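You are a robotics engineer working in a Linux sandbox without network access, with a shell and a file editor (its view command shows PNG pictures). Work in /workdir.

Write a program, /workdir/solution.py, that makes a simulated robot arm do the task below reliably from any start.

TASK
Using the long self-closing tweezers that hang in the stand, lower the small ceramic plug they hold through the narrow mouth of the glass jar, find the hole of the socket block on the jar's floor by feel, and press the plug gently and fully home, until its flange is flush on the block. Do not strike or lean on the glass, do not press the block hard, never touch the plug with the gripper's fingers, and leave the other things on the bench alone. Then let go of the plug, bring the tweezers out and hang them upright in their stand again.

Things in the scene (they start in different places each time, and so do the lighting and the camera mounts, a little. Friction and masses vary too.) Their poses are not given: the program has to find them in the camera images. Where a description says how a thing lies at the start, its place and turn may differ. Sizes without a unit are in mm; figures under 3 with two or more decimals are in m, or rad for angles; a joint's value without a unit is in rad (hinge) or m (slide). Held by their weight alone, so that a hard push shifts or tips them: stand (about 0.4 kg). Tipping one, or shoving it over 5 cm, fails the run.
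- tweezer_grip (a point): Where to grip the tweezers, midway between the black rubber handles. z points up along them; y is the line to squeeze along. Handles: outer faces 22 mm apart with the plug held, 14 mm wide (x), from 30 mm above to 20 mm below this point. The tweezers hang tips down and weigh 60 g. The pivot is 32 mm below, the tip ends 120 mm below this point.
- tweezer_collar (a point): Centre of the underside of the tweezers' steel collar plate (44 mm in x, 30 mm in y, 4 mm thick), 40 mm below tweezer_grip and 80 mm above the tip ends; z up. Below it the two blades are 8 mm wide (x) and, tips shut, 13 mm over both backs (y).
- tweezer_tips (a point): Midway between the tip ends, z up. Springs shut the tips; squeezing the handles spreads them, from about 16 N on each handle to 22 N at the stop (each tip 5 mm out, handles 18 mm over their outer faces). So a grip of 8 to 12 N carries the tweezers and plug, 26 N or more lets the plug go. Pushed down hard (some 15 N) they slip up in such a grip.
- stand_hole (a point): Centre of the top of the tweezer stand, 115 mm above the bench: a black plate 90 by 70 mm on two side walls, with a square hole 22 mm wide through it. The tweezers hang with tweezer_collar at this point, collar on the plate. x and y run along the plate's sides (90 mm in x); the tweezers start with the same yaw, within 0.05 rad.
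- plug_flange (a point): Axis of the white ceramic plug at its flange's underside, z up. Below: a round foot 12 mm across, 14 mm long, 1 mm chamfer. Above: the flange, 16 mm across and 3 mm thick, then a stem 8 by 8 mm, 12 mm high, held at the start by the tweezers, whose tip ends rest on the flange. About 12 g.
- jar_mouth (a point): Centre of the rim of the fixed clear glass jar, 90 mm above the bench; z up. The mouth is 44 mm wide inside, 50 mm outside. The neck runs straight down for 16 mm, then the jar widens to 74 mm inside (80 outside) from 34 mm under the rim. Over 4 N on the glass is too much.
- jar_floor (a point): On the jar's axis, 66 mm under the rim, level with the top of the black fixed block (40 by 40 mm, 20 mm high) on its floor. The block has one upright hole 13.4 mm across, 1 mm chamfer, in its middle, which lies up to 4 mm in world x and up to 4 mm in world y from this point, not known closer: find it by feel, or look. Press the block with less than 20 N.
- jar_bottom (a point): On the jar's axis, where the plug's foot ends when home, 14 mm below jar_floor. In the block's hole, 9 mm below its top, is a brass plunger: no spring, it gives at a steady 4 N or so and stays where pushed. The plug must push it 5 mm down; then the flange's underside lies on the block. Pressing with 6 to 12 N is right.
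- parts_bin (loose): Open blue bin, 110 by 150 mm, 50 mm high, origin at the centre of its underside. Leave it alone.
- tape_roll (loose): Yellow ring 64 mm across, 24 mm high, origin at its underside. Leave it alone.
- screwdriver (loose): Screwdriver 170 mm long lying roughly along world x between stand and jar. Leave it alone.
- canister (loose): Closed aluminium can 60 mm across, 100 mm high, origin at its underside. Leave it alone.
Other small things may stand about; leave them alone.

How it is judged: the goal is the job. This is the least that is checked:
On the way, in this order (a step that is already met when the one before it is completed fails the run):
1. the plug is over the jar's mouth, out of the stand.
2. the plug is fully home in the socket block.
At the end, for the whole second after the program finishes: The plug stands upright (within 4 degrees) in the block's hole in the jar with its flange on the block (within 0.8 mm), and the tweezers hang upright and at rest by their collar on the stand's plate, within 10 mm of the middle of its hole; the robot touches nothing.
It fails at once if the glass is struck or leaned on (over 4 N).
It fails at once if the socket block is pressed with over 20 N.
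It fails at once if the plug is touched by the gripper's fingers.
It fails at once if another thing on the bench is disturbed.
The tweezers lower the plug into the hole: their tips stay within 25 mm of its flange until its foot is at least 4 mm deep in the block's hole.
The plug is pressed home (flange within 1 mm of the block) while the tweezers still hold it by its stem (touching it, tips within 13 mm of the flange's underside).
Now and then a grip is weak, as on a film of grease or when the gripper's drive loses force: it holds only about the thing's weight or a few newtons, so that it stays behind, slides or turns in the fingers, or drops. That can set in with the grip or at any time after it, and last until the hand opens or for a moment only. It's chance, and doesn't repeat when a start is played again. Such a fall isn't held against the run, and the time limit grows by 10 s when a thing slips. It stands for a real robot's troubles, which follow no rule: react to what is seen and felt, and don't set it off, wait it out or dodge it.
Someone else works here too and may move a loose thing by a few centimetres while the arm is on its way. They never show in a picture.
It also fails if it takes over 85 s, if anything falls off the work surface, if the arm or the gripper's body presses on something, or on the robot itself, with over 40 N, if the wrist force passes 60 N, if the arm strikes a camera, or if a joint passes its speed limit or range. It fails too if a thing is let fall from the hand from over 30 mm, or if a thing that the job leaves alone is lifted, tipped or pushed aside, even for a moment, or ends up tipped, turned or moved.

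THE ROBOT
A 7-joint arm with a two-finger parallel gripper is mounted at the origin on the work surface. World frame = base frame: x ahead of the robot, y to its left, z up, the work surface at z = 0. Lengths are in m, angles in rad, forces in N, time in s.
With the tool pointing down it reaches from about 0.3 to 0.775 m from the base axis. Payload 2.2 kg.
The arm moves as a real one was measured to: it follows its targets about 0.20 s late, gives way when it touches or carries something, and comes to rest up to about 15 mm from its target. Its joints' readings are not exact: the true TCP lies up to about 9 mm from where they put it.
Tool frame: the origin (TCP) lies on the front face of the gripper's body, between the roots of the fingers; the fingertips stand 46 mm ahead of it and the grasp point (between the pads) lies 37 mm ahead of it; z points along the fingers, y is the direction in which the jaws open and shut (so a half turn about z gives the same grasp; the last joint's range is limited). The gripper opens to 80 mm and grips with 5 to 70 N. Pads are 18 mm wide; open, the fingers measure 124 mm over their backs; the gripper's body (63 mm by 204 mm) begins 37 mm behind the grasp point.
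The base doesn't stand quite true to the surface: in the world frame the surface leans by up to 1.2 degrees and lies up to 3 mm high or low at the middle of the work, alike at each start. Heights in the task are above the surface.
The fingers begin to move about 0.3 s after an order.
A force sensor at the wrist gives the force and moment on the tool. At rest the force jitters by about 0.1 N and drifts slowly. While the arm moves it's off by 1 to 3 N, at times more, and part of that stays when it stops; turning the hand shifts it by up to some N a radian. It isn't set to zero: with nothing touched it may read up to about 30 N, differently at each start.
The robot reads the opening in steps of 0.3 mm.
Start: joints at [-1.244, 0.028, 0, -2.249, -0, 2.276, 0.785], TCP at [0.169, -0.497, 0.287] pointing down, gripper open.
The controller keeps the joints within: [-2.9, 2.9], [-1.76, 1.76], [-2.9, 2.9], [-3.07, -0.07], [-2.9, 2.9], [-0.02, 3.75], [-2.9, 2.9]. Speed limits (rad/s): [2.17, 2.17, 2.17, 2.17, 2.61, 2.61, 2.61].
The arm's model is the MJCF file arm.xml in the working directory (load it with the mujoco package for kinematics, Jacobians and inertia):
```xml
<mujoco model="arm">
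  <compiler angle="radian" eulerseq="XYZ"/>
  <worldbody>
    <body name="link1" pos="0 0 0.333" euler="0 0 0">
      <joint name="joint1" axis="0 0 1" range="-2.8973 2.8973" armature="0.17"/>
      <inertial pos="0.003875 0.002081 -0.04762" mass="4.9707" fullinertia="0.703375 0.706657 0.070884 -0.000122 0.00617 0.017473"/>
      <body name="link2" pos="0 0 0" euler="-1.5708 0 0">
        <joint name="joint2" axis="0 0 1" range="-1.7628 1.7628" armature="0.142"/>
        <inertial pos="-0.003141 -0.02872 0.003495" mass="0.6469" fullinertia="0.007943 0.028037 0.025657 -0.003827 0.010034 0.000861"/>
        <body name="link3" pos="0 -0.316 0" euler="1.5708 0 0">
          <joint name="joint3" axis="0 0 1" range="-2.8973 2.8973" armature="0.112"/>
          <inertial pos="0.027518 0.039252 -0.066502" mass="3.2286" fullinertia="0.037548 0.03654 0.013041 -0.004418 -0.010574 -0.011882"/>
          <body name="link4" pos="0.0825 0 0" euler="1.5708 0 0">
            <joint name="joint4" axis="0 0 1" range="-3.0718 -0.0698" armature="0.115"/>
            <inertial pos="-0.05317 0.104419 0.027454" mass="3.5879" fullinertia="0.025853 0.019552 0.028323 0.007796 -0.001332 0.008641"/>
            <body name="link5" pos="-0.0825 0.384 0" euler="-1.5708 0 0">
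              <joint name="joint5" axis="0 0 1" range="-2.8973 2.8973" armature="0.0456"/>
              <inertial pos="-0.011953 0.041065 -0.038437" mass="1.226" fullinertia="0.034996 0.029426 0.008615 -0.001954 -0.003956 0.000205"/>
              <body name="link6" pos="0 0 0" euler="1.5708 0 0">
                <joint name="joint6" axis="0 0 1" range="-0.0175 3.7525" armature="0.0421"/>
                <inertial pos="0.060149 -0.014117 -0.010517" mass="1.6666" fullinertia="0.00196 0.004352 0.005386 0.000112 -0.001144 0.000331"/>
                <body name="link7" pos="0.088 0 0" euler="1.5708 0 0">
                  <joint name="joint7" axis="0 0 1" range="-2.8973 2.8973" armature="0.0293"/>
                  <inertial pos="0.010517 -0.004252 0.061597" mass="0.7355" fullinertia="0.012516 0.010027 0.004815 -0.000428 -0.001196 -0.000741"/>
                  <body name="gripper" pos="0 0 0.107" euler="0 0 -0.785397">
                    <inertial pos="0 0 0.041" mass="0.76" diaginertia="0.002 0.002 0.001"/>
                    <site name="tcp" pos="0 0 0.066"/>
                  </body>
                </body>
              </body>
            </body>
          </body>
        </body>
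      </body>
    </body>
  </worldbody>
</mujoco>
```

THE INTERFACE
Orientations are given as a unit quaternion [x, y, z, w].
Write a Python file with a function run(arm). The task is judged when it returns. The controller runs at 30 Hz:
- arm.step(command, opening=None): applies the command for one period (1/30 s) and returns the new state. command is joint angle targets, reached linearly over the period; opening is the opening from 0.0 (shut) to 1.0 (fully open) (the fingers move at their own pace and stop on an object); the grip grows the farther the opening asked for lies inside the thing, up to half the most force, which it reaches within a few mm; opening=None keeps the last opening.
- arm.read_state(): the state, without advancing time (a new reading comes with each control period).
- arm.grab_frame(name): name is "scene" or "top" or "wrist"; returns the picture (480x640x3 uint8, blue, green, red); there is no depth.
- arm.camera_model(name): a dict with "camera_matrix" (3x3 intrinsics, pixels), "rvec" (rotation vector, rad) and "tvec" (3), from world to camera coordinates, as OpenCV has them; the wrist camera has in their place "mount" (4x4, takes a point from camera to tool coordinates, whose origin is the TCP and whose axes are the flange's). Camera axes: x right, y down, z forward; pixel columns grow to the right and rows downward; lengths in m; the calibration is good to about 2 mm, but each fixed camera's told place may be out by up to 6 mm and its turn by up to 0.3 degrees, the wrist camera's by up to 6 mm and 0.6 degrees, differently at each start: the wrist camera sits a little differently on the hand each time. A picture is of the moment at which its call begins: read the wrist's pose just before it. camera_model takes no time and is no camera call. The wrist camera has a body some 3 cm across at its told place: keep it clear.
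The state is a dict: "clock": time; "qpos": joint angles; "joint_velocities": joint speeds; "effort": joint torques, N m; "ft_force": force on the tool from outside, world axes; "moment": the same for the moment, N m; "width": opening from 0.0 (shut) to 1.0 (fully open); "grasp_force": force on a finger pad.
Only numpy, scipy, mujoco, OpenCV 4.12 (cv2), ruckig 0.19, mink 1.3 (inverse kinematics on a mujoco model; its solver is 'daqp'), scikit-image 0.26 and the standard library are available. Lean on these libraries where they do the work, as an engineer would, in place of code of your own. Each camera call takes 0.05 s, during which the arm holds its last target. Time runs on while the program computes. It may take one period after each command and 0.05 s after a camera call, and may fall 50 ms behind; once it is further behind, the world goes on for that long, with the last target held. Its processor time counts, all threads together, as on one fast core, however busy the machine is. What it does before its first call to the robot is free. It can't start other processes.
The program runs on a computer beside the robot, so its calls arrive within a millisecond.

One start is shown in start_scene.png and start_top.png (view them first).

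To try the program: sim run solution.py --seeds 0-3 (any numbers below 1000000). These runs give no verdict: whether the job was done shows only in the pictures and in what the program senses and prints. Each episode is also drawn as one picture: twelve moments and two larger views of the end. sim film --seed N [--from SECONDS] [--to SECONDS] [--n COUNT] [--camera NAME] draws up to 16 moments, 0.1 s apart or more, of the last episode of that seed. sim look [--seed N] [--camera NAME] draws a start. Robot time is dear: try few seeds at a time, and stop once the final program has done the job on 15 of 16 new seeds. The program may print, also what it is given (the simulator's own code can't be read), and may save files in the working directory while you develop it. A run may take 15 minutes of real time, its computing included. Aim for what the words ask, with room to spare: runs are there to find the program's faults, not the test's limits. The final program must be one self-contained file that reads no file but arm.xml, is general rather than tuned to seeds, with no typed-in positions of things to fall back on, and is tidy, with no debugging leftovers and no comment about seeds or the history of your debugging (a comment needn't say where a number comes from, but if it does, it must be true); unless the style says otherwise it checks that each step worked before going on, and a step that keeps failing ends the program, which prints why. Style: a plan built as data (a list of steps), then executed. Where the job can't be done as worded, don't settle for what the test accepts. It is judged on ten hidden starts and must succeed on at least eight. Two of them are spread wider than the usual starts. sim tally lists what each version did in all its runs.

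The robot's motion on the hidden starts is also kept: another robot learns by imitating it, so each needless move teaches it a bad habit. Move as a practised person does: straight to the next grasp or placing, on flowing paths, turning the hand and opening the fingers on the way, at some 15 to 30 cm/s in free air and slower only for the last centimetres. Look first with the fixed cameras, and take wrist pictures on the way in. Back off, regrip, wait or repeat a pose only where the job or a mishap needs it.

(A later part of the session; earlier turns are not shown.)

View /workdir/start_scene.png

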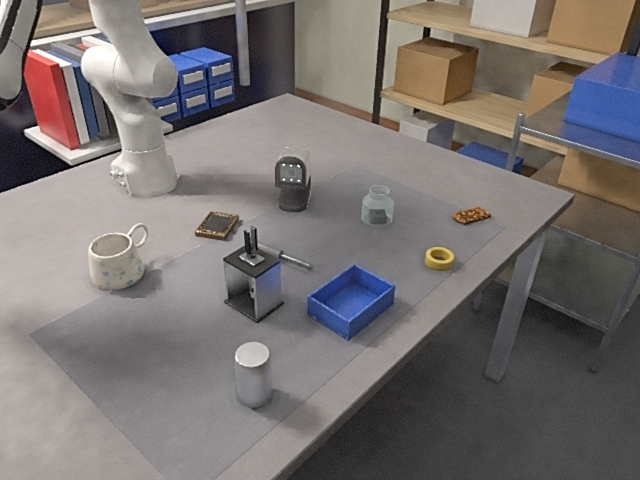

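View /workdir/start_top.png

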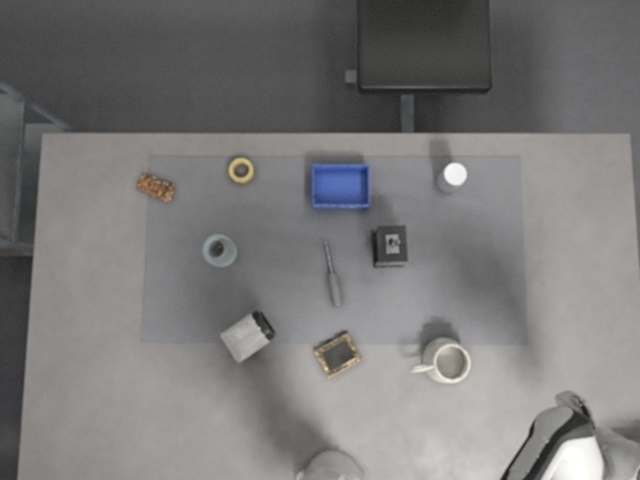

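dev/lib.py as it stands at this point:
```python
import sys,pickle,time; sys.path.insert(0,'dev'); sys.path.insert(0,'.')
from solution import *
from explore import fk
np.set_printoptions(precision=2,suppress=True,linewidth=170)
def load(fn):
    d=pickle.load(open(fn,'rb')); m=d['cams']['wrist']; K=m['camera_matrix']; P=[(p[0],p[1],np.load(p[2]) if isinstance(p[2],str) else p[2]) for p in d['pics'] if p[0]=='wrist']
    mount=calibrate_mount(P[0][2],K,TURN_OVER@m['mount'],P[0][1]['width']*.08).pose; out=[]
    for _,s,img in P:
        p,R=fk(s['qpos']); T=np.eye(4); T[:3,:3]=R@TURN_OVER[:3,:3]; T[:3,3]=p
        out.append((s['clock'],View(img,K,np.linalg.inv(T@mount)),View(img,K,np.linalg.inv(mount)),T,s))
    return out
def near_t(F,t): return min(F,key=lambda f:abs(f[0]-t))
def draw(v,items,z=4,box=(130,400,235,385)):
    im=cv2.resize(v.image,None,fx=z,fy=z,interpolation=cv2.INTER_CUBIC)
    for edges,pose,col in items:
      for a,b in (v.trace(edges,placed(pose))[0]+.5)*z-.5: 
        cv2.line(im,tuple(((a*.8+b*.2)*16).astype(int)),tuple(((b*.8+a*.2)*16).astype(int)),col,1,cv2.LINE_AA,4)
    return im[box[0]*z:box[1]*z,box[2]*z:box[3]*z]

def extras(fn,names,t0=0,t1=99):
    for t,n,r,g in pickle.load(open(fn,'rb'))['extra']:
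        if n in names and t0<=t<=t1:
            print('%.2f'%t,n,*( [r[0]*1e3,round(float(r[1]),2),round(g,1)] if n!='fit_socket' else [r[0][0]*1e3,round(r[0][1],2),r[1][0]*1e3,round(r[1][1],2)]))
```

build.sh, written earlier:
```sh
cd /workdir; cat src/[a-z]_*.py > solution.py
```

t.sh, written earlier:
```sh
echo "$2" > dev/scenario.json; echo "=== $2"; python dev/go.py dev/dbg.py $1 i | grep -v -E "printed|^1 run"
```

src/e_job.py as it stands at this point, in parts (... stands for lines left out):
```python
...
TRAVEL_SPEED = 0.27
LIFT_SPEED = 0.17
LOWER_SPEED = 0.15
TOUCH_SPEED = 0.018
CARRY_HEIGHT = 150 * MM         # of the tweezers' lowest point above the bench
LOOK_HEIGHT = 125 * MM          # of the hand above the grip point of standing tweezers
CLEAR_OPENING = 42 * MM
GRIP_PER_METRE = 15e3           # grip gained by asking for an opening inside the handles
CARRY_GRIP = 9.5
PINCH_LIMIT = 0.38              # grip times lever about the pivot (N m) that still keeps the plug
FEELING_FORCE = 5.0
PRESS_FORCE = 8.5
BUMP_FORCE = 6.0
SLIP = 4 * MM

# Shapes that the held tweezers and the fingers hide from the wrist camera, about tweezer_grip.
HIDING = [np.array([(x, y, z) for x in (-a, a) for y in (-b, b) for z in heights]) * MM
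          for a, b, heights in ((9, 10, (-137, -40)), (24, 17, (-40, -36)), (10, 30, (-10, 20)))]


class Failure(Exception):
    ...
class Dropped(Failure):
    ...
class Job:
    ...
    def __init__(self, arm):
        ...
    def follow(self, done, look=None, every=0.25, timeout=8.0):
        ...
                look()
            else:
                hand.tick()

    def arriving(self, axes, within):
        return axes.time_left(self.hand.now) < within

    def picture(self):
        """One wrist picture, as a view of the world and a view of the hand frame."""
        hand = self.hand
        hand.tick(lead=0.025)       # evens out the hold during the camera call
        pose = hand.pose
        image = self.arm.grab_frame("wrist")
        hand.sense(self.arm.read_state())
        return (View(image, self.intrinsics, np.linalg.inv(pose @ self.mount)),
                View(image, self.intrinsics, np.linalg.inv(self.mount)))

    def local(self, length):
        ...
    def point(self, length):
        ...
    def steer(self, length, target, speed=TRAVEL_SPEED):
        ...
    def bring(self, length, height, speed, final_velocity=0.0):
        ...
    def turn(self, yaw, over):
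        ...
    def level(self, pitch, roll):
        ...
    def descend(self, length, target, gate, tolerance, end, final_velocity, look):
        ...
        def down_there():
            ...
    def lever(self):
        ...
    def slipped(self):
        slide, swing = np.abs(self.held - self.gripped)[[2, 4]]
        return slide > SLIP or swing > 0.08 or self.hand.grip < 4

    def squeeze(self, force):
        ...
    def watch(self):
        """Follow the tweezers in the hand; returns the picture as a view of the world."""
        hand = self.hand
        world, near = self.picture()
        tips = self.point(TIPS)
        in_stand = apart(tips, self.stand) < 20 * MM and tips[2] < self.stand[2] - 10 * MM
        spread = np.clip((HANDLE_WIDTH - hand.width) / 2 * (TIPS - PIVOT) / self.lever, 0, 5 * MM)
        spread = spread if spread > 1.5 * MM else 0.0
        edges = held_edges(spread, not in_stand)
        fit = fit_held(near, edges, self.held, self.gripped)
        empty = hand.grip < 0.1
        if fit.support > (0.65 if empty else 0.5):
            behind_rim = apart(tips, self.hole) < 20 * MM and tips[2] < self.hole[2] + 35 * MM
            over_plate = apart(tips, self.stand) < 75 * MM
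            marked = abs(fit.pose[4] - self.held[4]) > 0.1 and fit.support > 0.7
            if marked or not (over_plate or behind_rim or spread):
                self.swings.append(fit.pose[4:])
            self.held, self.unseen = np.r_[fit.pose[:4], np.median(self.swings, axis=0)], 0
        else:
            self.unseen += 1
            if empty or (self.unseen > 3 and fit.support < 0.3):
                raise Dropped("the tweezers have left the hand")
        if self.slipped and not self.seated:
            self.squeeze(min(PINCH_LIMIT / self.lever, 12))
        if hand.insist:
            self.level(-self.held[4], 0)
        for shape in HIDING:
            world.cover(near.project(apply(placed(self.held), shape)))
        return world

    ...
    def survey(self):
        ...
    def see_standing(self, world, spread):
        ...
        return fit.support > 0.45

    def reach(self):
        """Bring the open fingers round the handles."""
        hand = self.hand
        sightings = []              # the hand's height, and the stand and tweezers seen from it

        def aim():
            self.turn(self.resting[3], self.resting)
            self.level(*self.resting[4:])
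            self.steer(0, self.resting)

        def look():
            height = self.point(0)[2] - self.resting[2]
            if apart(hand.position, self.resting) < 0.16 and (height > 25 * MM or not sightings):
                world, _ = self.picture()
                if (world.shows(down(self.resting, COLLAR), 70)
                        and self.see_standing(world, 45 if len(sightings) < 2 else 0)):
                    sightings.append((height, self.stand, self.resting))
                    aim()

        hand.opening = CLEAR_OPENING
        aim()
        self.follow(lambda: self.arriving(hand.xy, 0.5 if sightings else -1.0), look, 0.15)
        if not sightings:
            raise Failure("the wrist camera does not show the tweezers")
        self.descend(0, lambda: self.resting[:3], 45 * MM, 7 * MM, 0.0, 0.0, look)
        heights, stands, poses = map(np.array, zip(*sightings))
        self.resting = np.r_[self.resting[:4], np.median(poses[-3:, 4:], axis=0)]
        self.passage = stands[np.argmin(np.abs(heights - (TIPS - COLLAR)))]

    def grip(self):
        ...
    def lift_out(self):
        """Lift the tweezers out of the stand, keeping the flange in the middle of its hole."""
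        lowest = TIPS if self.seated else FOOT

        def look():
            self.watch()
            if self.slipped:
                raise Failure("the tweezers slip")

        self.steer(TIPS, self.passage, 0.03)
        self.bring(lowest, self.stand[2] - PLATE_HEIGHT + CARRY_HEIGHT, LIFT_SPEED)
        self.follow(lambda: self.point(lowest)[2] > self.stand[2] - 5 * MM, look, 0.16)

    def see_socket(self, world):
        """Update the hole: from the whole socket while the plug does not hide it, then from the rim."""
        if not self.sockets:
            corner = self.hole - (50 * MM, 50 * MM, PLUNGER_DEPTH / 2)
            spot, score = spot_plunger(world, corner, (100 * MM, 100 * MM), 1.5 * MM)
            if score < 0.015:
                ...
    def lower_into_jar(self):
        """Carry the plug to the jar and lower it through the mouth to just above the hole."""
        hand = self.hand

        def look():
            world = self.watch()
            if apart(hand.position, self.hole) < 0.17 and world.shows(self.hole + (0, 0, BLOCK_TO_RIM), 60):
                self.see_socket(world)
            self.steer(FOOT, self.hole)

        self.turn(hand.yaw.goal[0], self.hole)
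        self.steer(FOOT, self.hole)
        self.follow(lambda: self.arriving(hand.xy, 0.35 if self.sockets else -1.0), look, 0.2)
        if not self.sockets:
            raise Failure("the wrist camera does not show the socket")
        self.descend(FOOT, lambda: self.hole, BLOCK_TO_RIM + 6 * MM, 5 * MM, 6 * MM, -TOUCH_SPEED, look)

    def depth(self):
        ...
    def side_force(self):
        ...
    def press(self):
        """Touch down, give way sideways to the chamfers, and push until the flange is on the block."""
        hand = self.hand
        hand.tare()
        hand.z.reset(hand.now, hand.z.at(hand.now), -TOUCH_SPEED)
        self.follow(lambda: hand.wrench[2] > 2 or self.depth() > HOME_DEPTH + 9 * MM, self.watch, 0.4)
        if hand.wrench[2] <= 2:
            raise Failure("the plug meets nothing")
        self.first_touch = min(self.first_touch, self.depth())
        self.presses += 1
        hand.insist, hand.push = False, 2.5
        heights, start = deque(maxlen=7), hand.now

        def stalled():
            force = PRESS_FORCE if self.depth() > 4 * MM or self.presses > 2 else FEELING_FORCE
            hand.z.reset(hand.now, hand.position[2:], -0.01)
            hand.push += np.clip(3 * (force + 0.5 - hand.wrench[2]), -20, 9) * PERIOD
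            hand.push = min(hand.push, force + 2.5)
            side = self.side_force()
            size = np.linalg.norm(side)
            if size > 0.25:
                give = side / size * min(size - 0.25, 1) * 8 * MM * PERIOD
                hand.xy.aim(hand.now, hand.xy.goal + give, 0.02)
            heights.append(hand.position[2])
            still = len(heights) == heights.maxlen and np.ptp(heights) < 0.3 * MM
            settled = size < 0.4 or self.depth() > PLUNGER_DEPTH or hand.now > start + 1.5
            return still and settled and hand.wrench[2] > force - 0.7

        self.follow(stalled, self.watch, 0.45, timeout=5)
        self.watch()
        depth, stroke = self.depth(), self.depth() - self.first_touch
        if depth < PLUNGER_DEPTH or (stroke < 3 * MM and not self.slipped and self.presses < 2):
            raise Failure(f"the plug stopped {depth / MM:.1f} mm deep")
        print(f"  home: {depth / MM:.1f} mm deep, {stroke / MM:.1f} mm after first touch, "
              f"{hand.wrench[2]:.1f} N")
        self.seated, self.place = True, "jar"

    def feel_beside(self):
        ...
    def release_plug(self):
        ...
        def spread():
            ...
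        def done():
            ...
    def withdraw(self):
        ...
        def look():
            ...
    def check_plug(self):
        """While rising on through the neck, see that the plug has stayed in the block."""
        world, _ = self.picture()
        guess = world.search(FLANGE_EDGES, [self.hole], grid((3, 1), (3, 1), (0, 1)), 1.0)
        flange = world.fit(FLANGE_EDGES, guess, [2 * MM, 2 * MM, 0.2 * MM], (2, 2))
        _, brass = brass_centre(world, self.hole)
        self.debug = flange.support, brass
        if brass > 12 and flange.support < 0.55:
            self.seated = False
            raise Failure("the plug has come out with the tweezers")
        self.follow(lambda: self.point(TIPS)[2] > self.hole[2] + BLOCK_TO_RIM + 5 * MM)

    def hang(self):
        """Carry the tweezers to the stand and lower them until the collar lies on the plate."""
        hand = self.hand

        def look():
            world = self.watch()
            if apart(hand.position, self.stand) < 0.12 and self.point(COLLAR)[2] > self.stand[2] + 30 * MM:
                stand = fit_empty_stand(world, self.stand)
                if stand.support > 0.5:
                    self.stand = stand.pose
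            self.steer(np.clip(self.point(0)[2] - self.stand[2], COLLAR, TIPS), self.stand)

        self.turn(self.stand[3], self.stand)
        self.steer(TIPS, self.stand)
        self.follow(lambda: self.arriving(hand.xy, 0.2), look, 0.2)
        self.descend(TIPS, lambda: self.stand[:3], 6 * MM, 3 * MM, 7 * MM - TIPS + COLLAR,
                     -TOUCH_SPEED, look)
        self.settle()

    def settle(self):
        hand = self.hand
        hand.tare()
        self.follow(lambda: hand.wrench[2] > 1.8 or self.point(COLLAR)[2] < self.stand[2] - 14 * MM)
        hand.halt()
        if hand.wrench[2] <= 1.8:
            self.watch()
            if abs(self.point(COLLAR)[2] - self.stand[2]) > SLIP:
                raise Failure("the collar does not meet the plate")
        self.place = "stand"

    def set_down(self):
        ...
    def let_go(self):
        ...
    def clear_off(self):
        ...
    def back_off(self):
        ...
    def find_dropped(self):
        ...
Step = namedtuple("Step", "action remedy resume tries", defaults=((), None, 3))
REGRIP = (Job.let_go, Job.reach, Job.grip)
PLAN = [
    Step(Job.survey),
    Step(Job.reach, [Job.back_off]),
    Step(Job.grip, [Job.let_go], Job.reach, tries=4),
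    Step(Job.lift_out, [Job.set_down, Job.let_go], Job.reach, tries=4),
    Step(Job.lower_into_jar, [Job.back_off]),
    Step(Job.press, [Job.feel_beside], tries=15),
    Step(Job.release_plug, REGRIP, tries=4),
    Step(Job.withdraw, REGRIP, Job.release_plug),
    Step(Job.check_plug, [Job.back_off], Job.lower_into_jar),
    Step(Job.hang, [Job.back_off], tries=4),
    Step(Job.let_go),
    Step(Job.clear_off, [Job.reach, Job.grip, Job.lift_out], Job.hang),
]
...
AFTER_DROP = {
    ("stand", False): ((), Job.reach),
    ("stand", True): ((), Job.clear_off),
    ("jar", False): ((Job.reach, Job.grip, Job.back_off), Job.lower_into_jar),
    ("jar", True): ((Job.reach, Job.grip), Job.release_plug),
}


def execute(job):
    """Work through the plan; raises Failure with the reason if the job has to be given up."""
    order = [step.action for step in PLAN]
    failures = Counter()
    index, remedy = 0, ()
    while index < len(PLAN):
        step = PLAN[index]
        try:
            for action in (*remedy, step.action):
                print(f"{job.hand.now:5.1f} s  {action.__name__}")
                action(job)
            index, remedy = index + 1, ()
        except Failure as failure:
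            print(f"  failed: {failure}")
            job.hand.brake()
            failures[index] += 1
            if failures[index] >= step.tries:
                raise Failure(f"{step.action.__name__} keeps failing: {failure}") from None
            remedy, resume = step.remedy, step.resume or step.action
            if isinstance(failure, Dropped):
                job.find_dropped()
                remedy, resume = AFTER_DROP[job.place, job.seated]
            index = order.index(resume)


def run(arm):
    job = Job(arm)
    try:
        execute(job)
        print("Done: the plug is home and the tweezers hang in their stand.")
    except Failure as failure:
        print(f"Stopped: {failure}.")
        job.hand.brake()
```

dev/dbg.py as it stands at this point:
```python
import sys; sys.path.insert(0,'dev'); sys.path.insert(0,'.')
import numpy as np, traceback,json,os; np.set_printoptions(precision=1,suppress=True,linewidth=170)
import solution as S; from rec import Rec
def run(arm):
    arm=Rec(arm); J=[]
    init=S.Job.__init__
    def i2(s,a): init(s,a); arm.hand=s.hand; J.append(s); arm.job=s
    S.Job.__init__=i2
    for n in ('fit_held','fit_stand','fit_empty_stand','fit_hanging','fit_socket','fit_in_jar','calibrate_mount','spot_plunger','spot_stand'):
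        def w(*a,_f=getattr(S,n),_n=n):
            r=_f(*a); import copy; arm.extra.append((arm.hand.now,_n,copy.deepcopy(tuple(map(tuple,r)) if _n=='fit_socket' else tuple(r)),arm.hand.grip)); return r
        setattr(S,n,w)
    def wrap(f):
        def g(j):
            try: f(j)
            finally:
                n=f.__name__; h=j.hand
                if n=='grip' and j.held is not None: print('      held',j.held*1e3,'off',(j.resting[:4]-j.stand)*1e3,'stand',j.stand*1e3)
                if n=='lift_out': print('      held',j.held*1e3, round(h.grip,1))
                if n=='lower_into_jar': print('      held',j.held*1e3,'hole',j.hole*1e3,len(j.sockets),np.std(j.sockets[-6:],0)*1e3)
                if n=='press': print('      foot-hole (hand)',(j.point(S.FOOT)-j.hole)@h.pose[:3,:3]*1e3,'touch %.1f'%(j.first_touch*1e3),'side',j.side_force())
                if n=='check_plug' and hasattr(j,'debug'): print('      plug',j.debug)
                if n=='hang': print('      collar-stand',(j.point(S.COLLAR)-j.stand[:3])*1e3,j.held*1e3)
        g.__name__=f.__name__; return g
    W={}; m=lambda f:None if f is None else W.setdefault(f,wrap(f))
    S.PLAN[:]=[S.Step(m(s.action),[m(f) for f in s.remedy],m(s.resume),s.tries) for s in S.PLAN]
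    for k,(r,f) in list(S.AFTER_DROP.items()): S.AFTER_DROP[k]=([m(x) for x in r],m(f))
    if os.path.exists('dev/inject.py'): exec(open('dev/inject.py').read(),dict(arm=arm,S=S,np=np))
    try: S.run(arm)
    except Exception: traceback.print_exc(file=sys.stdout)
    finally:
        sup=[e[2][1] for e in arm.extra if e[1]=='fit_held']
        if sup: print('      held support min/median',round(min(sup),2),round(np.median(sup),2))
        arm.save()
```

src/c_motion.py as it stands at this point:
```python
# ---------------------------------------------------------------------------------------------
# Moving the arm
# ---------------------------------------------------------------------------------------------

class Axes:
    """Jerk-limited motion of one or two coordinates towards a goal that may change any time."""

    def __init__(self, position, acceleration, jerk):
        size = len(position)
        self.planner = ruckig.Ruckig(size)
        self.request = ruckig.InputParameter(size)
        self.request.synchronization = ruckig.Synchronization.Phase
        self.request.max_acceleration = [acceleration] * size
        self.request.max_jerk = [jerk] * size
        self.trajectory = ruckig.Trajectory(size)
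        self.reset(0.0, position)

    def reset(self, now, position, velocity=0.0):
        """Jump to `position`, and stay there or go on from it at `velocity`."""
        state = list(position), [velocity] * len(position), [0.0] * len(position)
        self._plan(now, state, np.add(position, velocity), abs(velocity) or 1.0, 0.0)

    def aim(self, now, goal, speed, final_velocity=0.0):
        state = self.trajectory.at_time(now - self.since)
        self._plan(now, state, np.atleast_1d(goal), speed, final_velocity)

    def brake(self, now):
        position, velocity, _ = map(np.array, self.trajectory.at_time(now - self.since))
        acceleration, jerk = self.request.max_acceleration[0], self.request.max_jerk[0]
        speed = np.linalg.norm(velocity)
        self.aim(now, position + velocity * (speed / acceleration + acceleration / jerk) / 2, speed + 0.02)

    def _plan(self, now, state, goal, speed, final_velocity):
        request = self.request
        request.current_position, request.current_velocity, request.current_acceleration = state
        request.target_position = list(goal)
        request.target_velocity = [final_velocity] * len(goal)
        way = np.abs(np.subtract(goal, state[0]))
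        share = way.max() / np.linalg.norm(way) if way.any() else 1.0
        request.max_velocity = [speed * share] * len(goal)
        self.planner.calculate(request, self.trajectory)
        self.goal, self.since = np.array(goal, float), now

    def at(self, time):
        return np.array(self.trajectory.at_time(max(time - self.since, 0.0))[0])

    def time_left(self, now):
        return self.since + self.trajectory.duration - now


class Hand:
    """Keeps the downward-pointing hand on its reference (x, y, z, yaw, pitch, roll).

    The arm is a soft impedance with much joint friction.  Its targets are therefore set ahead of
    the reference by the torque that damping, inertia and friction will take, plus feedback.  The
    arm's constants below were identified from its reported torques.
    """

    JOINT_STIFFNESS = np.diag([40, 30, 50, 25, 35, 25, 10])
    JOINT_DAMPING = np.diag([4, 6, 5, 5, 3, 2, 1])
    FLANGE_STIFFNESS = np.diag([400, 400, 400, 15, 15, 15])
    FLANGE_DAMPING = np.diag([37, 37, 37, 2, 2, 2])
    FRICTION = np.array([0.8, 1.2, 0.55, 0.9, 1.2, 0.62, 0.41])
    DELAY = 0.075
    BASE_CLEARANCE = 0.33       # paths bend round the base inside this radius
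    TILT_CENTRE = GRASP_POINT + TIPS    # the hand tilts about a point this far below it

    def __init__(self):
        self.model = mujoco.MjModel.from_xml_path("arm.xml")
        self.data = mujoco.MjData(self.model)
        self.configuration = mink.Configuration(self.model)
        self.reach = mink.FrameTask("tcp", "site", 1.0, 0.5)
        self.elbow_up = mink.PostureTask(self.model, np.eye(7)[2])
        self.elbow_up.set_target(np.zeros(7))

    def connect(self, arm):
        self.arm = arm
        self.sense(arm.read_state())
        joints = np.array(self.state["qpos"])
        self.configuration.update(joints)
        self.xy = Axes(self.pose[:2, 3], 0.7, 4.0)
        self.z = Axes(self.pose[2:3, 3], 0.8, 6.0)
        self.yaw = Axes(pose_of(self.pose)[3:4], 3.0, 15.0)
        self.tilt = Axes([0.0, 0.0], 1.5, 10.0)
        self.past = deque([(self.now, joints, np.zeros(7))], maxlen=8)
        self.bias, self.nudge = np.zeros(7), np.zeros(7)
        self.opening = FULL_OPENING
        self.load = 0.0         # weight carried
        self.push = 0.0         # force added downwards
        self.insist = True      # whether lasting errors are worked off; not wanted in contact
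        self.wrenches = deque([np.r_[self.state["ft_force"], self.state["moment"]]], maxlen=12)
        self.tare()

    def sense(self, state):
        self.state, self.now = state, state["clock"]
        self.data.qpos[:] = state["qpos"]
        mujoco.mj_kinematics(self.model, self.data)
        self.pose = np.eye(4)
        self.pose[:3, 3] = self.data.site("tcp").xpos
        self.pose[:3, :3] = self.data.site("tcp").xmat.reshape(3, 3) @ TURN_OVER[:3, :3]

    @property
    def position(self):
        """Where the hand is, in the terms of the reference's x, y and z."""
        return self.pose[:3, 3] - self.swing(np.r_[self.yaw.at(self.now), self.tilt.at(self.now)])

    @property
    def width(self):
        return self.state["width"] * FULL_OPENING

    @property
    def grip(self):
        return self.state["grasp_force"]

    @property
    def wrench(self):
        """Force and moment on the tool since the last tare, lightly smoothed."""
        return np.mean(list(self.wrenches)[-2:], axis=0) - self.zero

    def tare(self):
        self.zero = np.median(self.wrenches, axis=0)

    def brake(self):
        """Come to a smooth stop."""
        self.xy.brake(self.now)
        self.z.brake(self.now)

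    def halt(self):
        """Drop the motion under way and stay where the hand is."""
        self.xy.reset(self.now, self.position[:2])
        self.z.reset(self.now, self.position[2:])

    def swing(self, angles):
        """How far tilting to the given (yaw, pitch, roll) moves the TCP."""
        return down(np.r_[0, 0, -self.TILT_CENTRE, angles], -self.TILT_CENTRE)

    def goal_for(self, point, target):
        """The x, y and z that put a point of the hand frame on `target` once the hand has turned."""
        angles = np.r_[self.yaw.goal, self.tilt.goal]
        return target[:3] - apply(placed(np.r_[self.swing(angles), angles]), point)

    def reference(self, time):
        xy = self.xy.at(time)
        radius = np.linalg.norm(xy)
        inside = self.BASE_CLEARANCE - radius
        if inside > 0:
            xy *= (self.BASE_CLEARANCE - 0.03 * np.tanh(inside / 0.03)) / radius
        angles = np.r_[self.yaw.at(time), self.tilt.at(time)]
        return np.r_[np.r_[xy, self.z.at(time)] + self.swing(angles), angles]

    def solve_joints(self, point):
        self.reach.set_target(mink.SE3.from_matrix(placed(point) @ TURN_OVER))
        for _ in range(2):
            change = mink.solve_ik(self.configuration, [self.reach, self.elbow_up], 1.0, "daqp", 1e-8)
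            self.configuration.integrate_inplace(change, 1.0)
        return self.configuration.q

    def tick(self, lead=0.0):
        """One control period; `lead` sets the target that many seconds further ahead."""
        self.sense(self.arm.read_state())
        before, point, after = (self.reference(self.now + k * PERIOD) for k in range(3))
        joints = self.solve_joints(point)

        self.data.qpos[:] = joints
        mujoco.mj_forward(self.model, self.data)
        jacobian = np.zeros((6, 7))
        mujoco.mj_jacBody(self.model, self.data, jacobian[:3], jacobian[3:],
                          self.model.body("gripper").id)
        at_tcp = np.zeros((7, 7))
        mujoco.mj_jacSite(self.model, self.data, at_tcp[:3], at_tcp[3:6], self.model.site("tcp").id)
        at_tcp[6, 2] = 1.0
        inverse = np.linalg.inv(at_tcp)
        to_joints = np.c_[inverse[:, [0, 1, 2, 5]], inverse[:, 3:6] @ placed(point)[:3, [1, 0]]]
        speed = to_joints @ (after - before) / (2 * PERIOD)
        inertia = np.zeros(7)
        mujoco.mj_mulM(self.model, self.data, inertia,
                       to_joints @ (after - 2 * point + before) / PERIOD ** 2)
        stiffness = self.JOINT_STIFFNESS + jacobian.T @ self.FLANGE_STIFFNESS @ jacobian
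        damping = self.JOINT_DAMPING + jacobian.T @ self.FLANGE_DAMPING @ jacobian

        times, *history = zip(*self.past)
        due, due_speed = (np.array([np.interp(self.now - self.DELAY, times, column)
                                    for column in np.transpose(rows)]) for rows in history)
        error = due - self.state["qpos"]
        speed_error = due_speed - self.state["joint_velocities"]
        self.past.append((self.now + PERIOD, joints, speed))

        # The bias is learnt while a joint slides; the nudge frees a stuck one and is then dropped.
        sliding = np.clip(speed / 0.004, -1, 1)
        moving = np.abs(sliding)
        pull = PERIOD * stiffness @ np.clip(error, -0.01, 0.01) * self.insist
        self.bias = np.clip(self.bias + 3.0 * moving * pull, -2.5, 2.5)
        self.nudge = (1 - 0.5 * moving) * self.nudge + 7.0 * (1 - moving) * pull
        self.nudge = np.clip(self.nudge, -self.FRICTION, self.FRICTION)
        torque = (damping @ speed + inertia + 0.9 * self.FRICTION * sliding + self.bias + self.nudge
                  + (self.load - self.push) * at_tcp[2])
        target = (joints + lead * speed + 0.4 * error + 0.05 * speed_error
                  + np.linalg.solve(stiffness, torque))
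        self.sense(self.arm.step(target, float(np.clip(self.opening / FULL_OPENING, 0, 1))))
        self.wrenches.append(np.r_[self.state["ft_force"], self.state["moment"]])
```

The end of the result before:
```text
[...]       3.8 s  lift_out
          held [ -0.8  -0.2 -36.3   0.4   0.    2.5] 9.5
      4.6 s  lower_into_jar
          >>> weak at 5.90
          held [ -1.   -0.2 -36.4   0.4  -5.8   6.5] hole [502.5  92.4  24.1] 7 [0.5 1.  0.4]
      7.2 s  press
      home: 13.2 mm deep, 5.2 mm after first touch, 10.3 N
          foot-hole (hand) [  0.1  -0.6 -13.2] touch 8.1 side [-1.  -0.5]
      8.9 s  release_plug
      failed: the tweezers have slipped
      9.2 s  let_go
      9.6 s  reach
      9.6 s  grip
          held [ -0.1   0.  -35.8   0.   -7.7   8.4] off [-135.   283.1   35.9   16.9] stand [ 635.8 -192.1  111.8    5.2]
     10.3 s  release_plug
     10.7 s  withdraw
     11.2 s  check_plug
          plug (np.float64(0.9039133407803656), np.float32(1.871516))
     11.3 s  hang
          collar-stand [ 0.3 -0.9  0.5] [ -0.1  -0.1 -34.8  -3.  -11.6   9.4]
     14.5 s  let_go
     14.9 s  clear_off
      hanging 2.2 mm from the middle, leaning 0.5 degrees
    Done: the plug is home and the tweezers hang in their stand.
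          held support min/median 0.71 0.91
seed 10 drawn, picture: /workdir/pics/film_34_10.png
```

```bash
cd /workdir; python - <<'E'
s=open('src/e_job.py').read()
def rep(a,b):
    global s
    assert a in s,a
    s=s.replace(a,b)
rep("self.squeeze(min(PINCH_LIMIT / self.lever, 12))","self.squeeze(min(PINCH_LIMIT / self.lever, CARRY_GRIP))")
rep("CARRY_GRIP = 9.5","CARRY_GRIP = 9.2")
rep('''        """Lift the tweezers out of the stand, keeping the flange in the middle of its hole."""
        lowest = TIPS if self.seated else FOOT
''','''        """Lift the tweezers out of the stand, keeping the flange in the middle of its hole.

        The first millimetres are slow: fingers that slid far up the handles would lever the tips open.
        """
        hand = self.hand
        lowest = TIPS if self.seated else FOOT
        start = hand.position[2]
''')
rep('''        self.steer(TIPS, self.passage, 0.03)
''','''        self.steer(TIPS, self.passage, 0.03)
        hand.z.aim(hand.now, start + 6 * MM, 0.05, 0.025)
        self.follow(lambda: hand.position[2] > start + 4.5 * MM)
        look()
''')
rep("SLIP = 4 * MM","SLIP = 3 * MM")
rep("abs(self.point(COLLAR)[2] - self.stand[2]) > SLIP","abs(self.point(COLLAR)[2] - self.stand[2]) > 5 * MM")
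rep('''        slide, swing = np.abs(self.held - self.gripped)[[2, 4]]
        return slide > SLIP or''','''        slide, swing = np.abs(self.held - self.gripped)[[2, 4]]
        return slide > SLIP or''')
open('src/e_job.py','w').write(s)
E
python - <<'E'
import pickle,numpy as np
for s in (3,5,6,7,8,9,10):
    ex=pickle.load(open(f'/workdir/data/r_{s}.pkl','rb'))['extra']; z=np.array([e[2][0][2] for e in ex if e[1]=='fit_held' and e[2][1]>.5])*1e3; print(s,z[:3].round(1),z.min().round(1),z.max().round(1))
E
sh dev/build.sh; sh dev/t.sh 6 '{"when":"len(j.sockets)==0 and j.held is not None and S.apart(h.position,j.stand)>.06","mm":22.2,"for":0.06}'; sh dev/t.sh 10 '{"when":"j.seated and h.grip>30","mm":23.5,"fake":1}'
```

```text
3 [-35.2 -35.3 -35.5] -36.0 -34.8
5 [-35.1 -35.1 -33.5] -37.1 -33.5
6 [-36.8 -36.8 -36.9] -37.8 -36.7
7 [-35.1 -35.1 -35.2] -36.1 -34.7
8 [-36.1 -36.6 -37. ] -37.5 -36.1
9 [-34.9 -35.  -35.2] -36.6 -34.9
10 [-35.8 -35.8 -36.1] -37.9 -35.7
=== {"when":"len(j.sockets)==0 and j.held is not None and S.apart(h.position,j.stand)>.06","mm":22.2,"for":0.06}
seed 6: ran (15.6 s, 0.07 s of it while the program computed)
  peaks (forces smoothed over 0.04 s; joint_speed as a share of its limit): {'wrist_N': 9.27, 'joint_speed': 0.26}
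      0.0 s  survey
      0.2 s  reach
      2.6 s  grip
          held [ -0.8   0.  -37.    0.    2.4   4.4] off [ -1.7  -0.8  39.9 -33. ] stand [ 500.8 -164.5  112.3 -343.7]
      3.3 s  lift_out
          held [ -1.1  -0.1 -36.4  -1.3   2.4   4.4] 9.2
      4.4 s  lower_into_jar
          >>> weak at 5.00
          held [ -1.1  -0.1 -37.7   0.3  -2.9   4.4] hole [497.4 176.4  27.6] 6 [0.2 0.3 0.5]
      7.2 s  press
      home: 14.7 mm deep, 5.0 mm after first touch, 9.5 N
          foot-hole (hand) [  0.3   0.2 -14.7] touch 9.6 side [-0.6 -0.8]
      8.9 s  release_plug
      9.3 s  withdraw
      9.9 s  check_plug
          plug (np.float64(0.9112467964784668), np.float32(4.679079))
     10.0 s  hang
          collar-stand [ 0.9 -0.5  0.5] [ -0.8  -0.1 -37.6  -1.3  -1.5   6.4]
     13.2 s  let_go
     13.6 s  clear_off
      hanging 1.5 mm from the middle, leaning 0.3 degrees
    Done: the plug is home and the tweezers hang in their stand.
          held support min/median 0.66 0.87
seed 6 drawn, picture: /workdir/pics/film_35_6.png
=== {"when":"j.seated and h.grip>30","mm":23.5,"fake":1}
seed 10: ran (15.8 s, 0.33 s of it while the program computed)
  peaks (forces smoothed over 0.04 s; joint_speed as a share of its limit): {'wrist_N': 15.92, 'joint_speed': 0.39}
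      0.0 s  survey
      0.2 s  reach
      3.0 s  grip
          held [ -1.    0.  -37.2   0.   -2.2   2.2] off [-0.1  0.4 39.9  9.2] stand [ 635.9 -192.3  111.9    5.6]
      3.6 s  lift_out
          held [ -1.2  -0.2 -36.7   2.5  -2.2   2.2] 9.2
      4.8 s  lower_into_jar
          held [ -1.2  -0.1 -36.7  -0.4  -6.7   5. ] hole [502.2  92.1  24.1] 6 [0.1 0.7 0.8]
      7.3 s  press
      home: 13.5 mm deep, 3.4 mm after first touch, 10.0 N
          foot-hole (hand) [  0.8   0.1 -13.5] touch 10.1 side [-0.7 -0.9]
      9.0 s  release_plug
      9.3 s  withdraw
          >>> weak at 9.41
      9.9 s  check_plug
          plug (np.float64(0.8269604655354993), np.float32(1.8332998))
     10.0 s  hang
          collar-stand [-134.   283.8   82.2] [ -1.   -0.1 -36.5  -1.7  -6.7   5. ]
      failed: the tweezers have left the hand
     11.4 s  reach
      failed: bumped into something
     12.3 s  let_go
     12.3 s  reach
      failed: bumped into something
     12.4 s  let_go
     12.4 s  reach
      failed: bumped into something
     12.8 s  let_go
     12.8 s  reach
     13.3 s  grip
          held [  7.8   0.  -82.9   0.   62.5  -1.9] off [-124.5  317.6   34.2  -61.4] stand [ 635.9 -192.3  111.9    5.6]
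     13.3 s  release_plug
      failed: the tips do not open at a grip of 0.0 N
    Stopped: release_plug keeps failing: the tips do not open at a grip of 0.0 N.
          held support min/median 0.61 0.8
seed 10 drawn, picture: /workdir/pics/film_36_10.png
```

```bash
cd /workdir; python - <<'E'
import sys; sys.path.insert(0,'dev')
from lib import *
extras('data/i_10.pkl',('fit_held','fit_in_jar'),9.2)
ex=pickle.load(open('data/i_10.pkl','rb'))['extra']; e=[e for e in ex if e[1]=='fit_in_jar'][0]
F=load('data/i_10.pkl'); print([round(f[0],2) for f in F if f[0]>9.5])
ims=[draw(near_t(F,t)[1],[(STANDING_EDGES,e[2][0],(0,0,255))] if t>10.5 else [],2,(80,480,190,430)) for t in (9.9,11.1,11.9,12.3)]
cv2.imwrite('m.png',np.hstack(ims))
E
sim film --seed 10 --from 9.5 --to 13 --n 12
```

View /workdir/m.png

```text
9.41 fit_held [ -1.08  -0.11 -37.68  -0.06  44.12   4.89] 0.71 35.0
9.59 fit_held [ -1.04  -0.13 -37.44   0.73  32.49   6.28] 0.72 9.5
9.78 fit_held [ -1.02  -0.08 -36.5   -1.68  -5.31   9.75] 0.69 9.5
10.07 fit_held [  7.9   -0.31 -66.25   0.12 -77.79   1.79] 0.61 0.0
11.43 fit_in_jar [ 508.19  123.88  146.9   107.72   92.85 -254.56] 0.69 0.0
[9.54, 9.72, 9.91, 10.03, 11.38, 11.73, 11.82, 12.0, 12.18, 12.37, 12.52, 12.7, 12.85, 13.03, 13.22]
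picture: /workdir/pics/part_1_10.png
```

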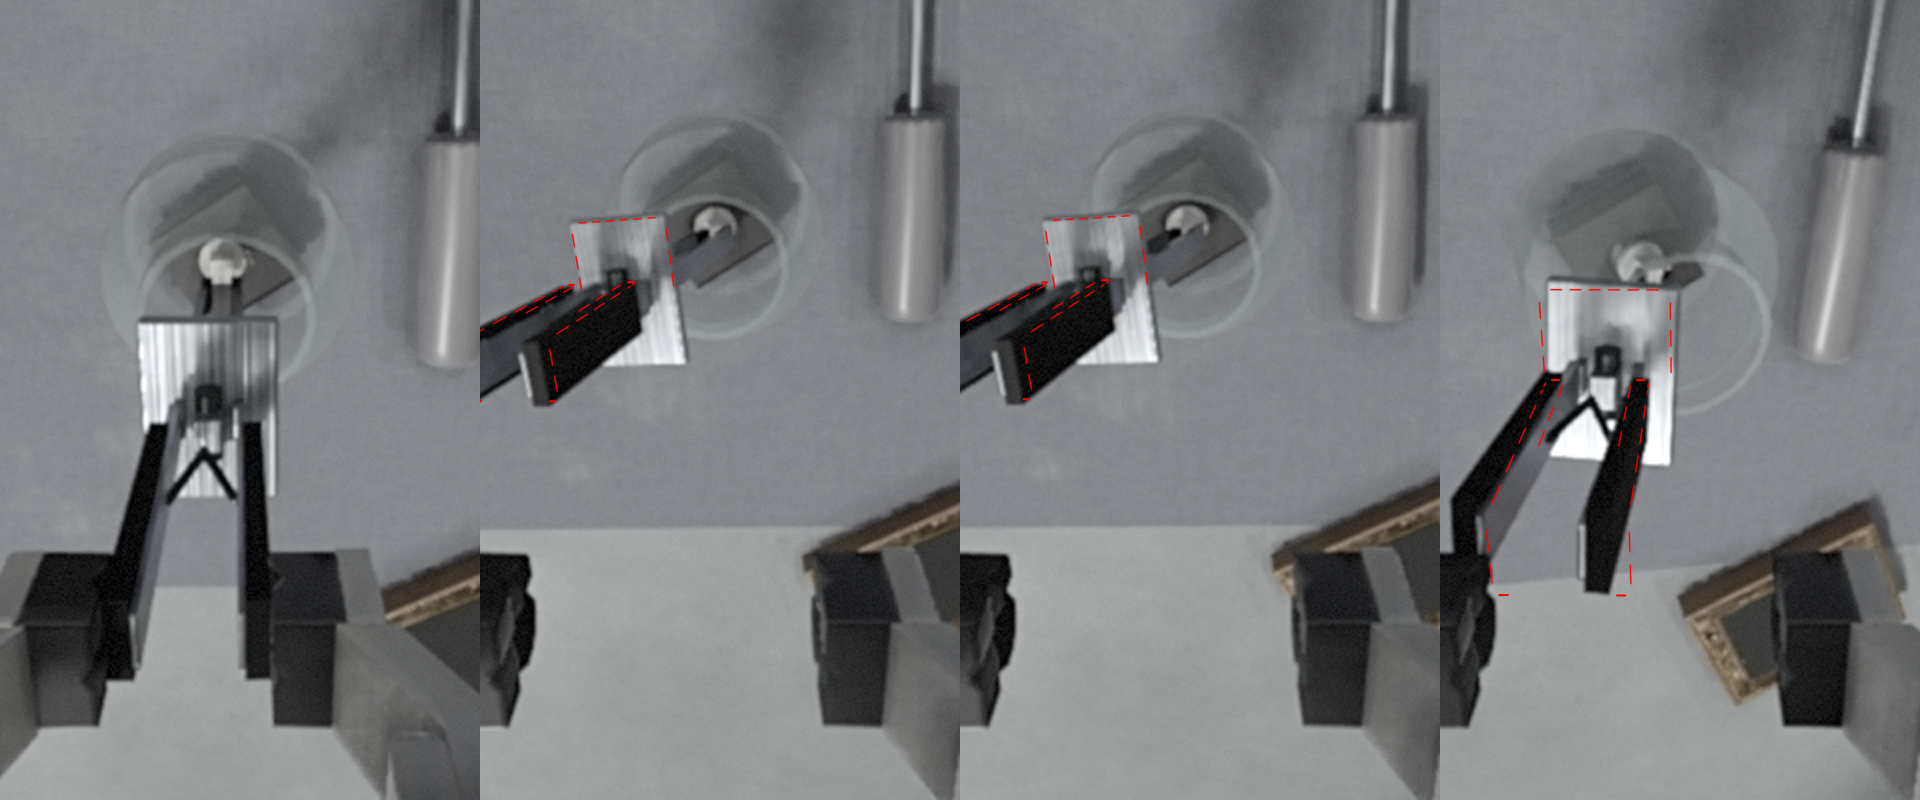

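```bash
cd /workdir; python - <<'E'
s=open('src/e_job.py').read()
def rep(a,b):
    global s
    assert a in s,a
    s=s.replace(a,b)
rep('''        slide, swing = np.abs(self.held - self.gripped)[[2, 4]]
        return slide > SLIP or swing > 0.08 or self.hand.grip < 4''','''        rise, swing = (self.held - self.gripped)[[2, 4]]
        return not -2.5 * MM < rise < 4.5 * MM or abs(swing) > 0.08 or self.hand.grip < 4''')
rep("SLIP = 3 * MM\n","")
rep("stroke < 3 * MM","stroke < 2 * MM")
rep('''        def aim():
            self.turn(self.resting[3], self.resting)
            self.level(*self.resting[4:])
            self.steer(0, self.resting)
''','''        closing_in = False

        def aim():
            self.turn(self.resting[3], self.resting)
            self.level(*self.resting[4:])
            lean = np.linalg.norm(hand.tilt.goal)
            if not lean:
                self.steer(0, self.resting)
            elif closing_in:
                self.steer(0, self.resting, LOWER_SPEED * lean)
            else:
                self.steer(0, down(self.resting, self.resting[2] - self.point(0)[2]))
''')
rep('''"""Bring the open fingers round the handles."""''','''"""Bring the open fingers round the handles, along the tweezers if these lean."""''')
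rep('''        self.follow(lambda: self.arriving(hand.xy, 0.5 if sightings else -1.0), look, 0.15)
''','''        self.follow(lambda: self.lined_up(0.5 if sightings else -1.0), look, 0.15)
''')
rep('''        self.descend(0, lambda: self.resting[:3], 45 * MM, 7 * MM, 0.0, 0.0, look)''','''        closing_in = True
        aim()
        tolerance = np.inf if hand.tilt.goal.any() else 7 * MM
        self.descend(0, lambda: self.resting[:3], 45 * MM, tolerance, 0.0, 0.0, look)''')
rep('''    def picture(self):''','''    def lined_up(self, within):
        """Whether the hand has finished tilting and is within so many seconds of its place."""
        return self.arriving(self.hand.xy, within) and self.arriving(self.hand.tilt, 0.05)

    def picture(self):''')
rep("self.arriving(hand.xy, 0.35 if self.sockets else -1.0)","self.lined_up(0.35 if self.sockets else -1.0)")
rep("self.follow(lambda: self.arriving(hand.xy, 0.2), look, 0.2)","self.follow(lambda: self.lined_up(0.2), look, 0.2)")
rep('''self.hole[2] + BLOCK_TO_RIM + 5 * MM)
''','''self.hole[2] + BLOCK_TO_RIM + 5 * MM, self.watch, 0.16)
''')
a=s.index("def execute"); b=s.index("def run(")
s=s[:a]+'''def execute(job):
    """Work through the plan; raises Failure with the reason if the job has to be given up."""
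    order = [step.action for step in PLAN]
    tries = {step.action: step.tries for step in PLAN}
    failures = Counter()
    index, remedy = 0, ()
    while index < len(PLAN):
        step = PLAN[index]
        try:
            for action in (*remedy, step.action):
                print(f"{job.hand.now:5.1f} s  {action.__name__}")
                action(job)
            index, remedy = index + 1, ()
        except Failure as failure:
            print(f"  failed: {failure}")
            job.hand.brake()
            failures[action] += 1
            if failures[action] >= tries.get(action, 3):
                raise Failure(f"{action.__name__} keeps failing: {failure}") from None
            if isinstance(failure, Dropped):
                job.find_dropped()
                remedy, resume = AFTER_DROP[job.place, job.seated]
            elif action in remedy and action in (Job.reach, Job.grip):
                remedy, resume = (Job.let_go, Job.back_off, *remedy[remedy.index(Job.reach):]), step.action
            else:
                remedy, resume = step.remedy, step.resume or step.action
            index = order.index(resume)


'''+s[b:]
open('src/e_job.py','w').write(s)
s=open('dev/dbg.py').read()
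rep("    if os.path.exists('dev/inject.py')","    S.Job.reach=m(S.Job.reach); S.Job.grip=m(S.Job.grip)\n    if os.path.exists('dev/inject.py')")
open('dev/dbg.py','w').write(s)
E
sh dev/build.sh;  sh dev/t.sh 10 '{"when":"j.seated and h.grip>30","mm":23.5,"fake":1}'; sh dev/t.sh 6 '{"when":"len(j.sockets)>2 and j.held is not None and j.depth()>-.055","mm":23}';  sh dev/t.sh 6 '{"when":"False","mm":23,"bias":[3.5,-2.5,0]}'
```

```text
=== {"when":"j.seated and h.grip>30","mm":23.5,"fake":1}
seed 10: ran (12.96 s, 0.34 s of it while the program computed)
  peaks (forces smoothed over 0.04 s; joint_speed as a share of its limit): {'wrist_N': 8.97, 'joint_speed': 0.34}
      0.0 s  survey
      0.2 s  reach
      3.1 s  grip
          held [ -0.7   0.  -36.9   0.    0.    2.5] off [ 0.   0.3 40.  12.6] stand [ 635.8 -192.1  111.8    5.2]
      3.8 s  lift_out
          held [ -0.8  -0.2 -36.2   0.5   0.    2.5] 9.2
      4.9 s  lower_into_jar
          held [ -1.   -0.1 -36.3  -0.4  -6.4   5.7] hole [502.4  92.2  24.5] 6 [0.2 0.6 0.9]
      7.5 s  press
      home: 13.8 mm deep, 5.9 mm after first touch, 9.5 N
          foot-hole (hand) [  0.9  -0.  -13.8] touch 7.9 side [-0.6  0.1]
      9.1 s  release_plug
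      9.4 s  withdraw
          >>> weak at 9.53
     10.0 s  check_plug
          plug (np.float64(0.8226075846154609), np.float32(2.2058532))
      failed: the tweezers have left the hand
    Stopped: the tweezers fell where they cannot be gripped from above.
          held support min/median 0.63 0.87
seed 10 drawn, picture: /workdir/pics/film_37_10.png
=== {"when":"len(j.sockets)>2 and j.held is not None and j.depth()>-.055","mm":23}
seed 6: ran (25.11 s, 0.06 s of it while the program computed)
  peaks (forces smoothed over 0.04 s; joint_speed as a share of its limit): {'wrist_N': 9.24, 'joint_speed': 0.26}
      0.0 s  survey
      0.2 s  reach
      2.6 s  grip
          held [ -0.8   0.  -36.8   0.    3.    4.5] off [ -1.7  -0.8  39.9 -34.7] stand [ 500.8 -164.5  112.3 -343.8]
      3.3 s  lift_out
          held [ -0.9  -0.1 -36.1   3.8   3.    4.5] 9.2
      4.4 s  lower_into_jar
          >>> weak at 6.78
          held [ -1.   -0.2 -36.1   3.   -1.8   8.1] hole [497.4 176.3  27.5] 6 [0.3 0.2 0.7]
      7.2 s  press
          foot-hole (hand) [  0.2  -0.3 -11.2] touch inf side [-0. -0.]
      failed: it took too long
     15.3 s  feel_beside
     15.8 s  press
      home: 14.9 mm deep, 2.8 mm after first touch, 8.5 N
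          foot-hole (hand) [ -0.1  -0.9 -14.9] touch 12.1 side [-0.6 -0.5]
     17.0 s  release_plug
      failed: the tweezers have slipped
     17.2 s  let_go
     17.6 s  reach
     17.7 s  grip
          held [ -0.2   0.  -34.9   0.   -2.3  28. ] off [ -4.9 339.4  36.6 -38. ] stand [ 500.8 -164.5  112.3 -343.8]
     18.3 s  release_plug
     18.7 s  withdraw
     19.3 s  check_plug
          plug (np.float64(0.9941932964792642), np.float32(4.836066))
     19.4 s  hang
          collar-stand [ 0.6 -0.6 -0.4] [ -0.1  -0.2 -34.5  -2.2  -7.6  22.6]
     22.7 s  let_go
     23.1 s  clear_off
      hanging 2.2 mm from the middle, leaning 0.5 degrees
    Done: the plug is home and the tweezers hang in their stand.
          held support min/median 0.67 0.85
seed 6 drawn, picture: /workdir/pics/film_38_6.png
=== {"when":"False","mm":23,"bias":[3.5,-2.5,0]}
seed 6: ran (20.35 s, 0.07 s of it while the program computed)
  peaks (forces smoothed over 0.04 s; joint_speed as a share of its limit): {'wrist_N': 10.1, 'joint_speed': 0.26}
      0.0 s  survey
      0.2 s  reach
      2.6 s  grip
          held [ -0.8   0.  -37.    0.    2.4   4.4] off [ -1.7  -0.8  39.9 -33. ] stand [ 500.8 -164.5  112.3 -343.7]
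      3.3 s  lift_out
          held [ -1.1  -0.1 -36.4  -1.3   2.4   4.4] 9.2
      4.4 s  lower_into_jar
          held [ -0.9  -0.1 -36.8  -0.7  -4.1   7.7] hole [500.5 174.   27. ] 6 [0.3 0.3 0.4]
      7.3 s  press
          foot-hole (hand) [ 0.3 -0.1 -0.2] touch 0.3 side [0.3 0.5]
      failed: the plug stopped 0.2 mm deep
      8.6 s  feel_beside
      9.3 s  press
          foot-hole (hand) [-3.1  1.5 -0.9] touch 0.1 side [-1.1 -0.2]
      failed: the plug stopped 0.9 mm deep
     11.3 s  feel_beside
     12.0 s  press
      home: 14.1 mm deep, 14.0 mm after first touch, 10.1 N
          foot-hole (hand) [ -2.3   2.2 -14.1] touch 0.1 side [-1.9 -1.3]
     13.7 s  release_plug
     14.1 s  withdraw
     14.6 s  check_plug
          plug (np.float64(0.9093328406782906), np.float32(4.7593946))
     14.8 s  hang
          collar-stand [ 0.6 -0.5  0.4] [ -0.8  -0.1 -36.3  -1.5   2.3   6. ]
     17.9 s  let_go
     18.3 s  clear_off
      hanging 1.7 mm from the middle, leaning 0.4 degrees
    Done: the plug is home and the tweezers hang in their stand.
          held support min/median 0.55 0.87
seed 6 drawn, picture: /workdir/pics/film_39_6.png
```

```bash
cd /workdir; sed -i 's/np.add(position, velocity), abs/np.add(position, 5 * velocity), abs/; s/and stay there or go on from it at `velocity`\./and stay there or go on from it at `velocity` for some seconds./' src/c_motion.py; sh dev/build.sh; python - <<'E'
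import sys; sys.path.insert(0,'dev')
from lib import *
extras('data/i_10.pkl',('fit_held','fit_in_jar'),9.2)
ex=pickle.load(open('data/i_10.pkl','rb'))['extra']; e=[e for e in ex if e[1]=='fit_in_jar'][0]
F=load('data/i_10.pkl')
ims=[draw(f[1],[(STANDING_EDGES,e[2][0],(0,0,255))] if f[0]>10.5 else [],1,(0,480,0,640)) for f in F[-3:]]
cv2.imwrite('m.png',np.hstack(ims))
E
```

View /workdir/m.png

```text
9.53 fit_held [ -0.76  -0.12 -37.3   -0.1   47.14   6.11] 0.73 35.0
9.72 fit_held [ -0.72  -0.13 -37.16   1.14  37.29   6.17] 0.78 9.5
9.90 fit_held [ -0.74  -0.07 -36.16  -1.9   -2.76   9.97] 0.66 9.5
10.17 fit_held [  6.38  -0.15 -72.36  -2.48   6.5   18.6 ] 0.63 0.0
11.38 fit_in_jar [ 531.25   87.34  153.25 -105.06  187.13  -39.69] 0.54 0.0
```

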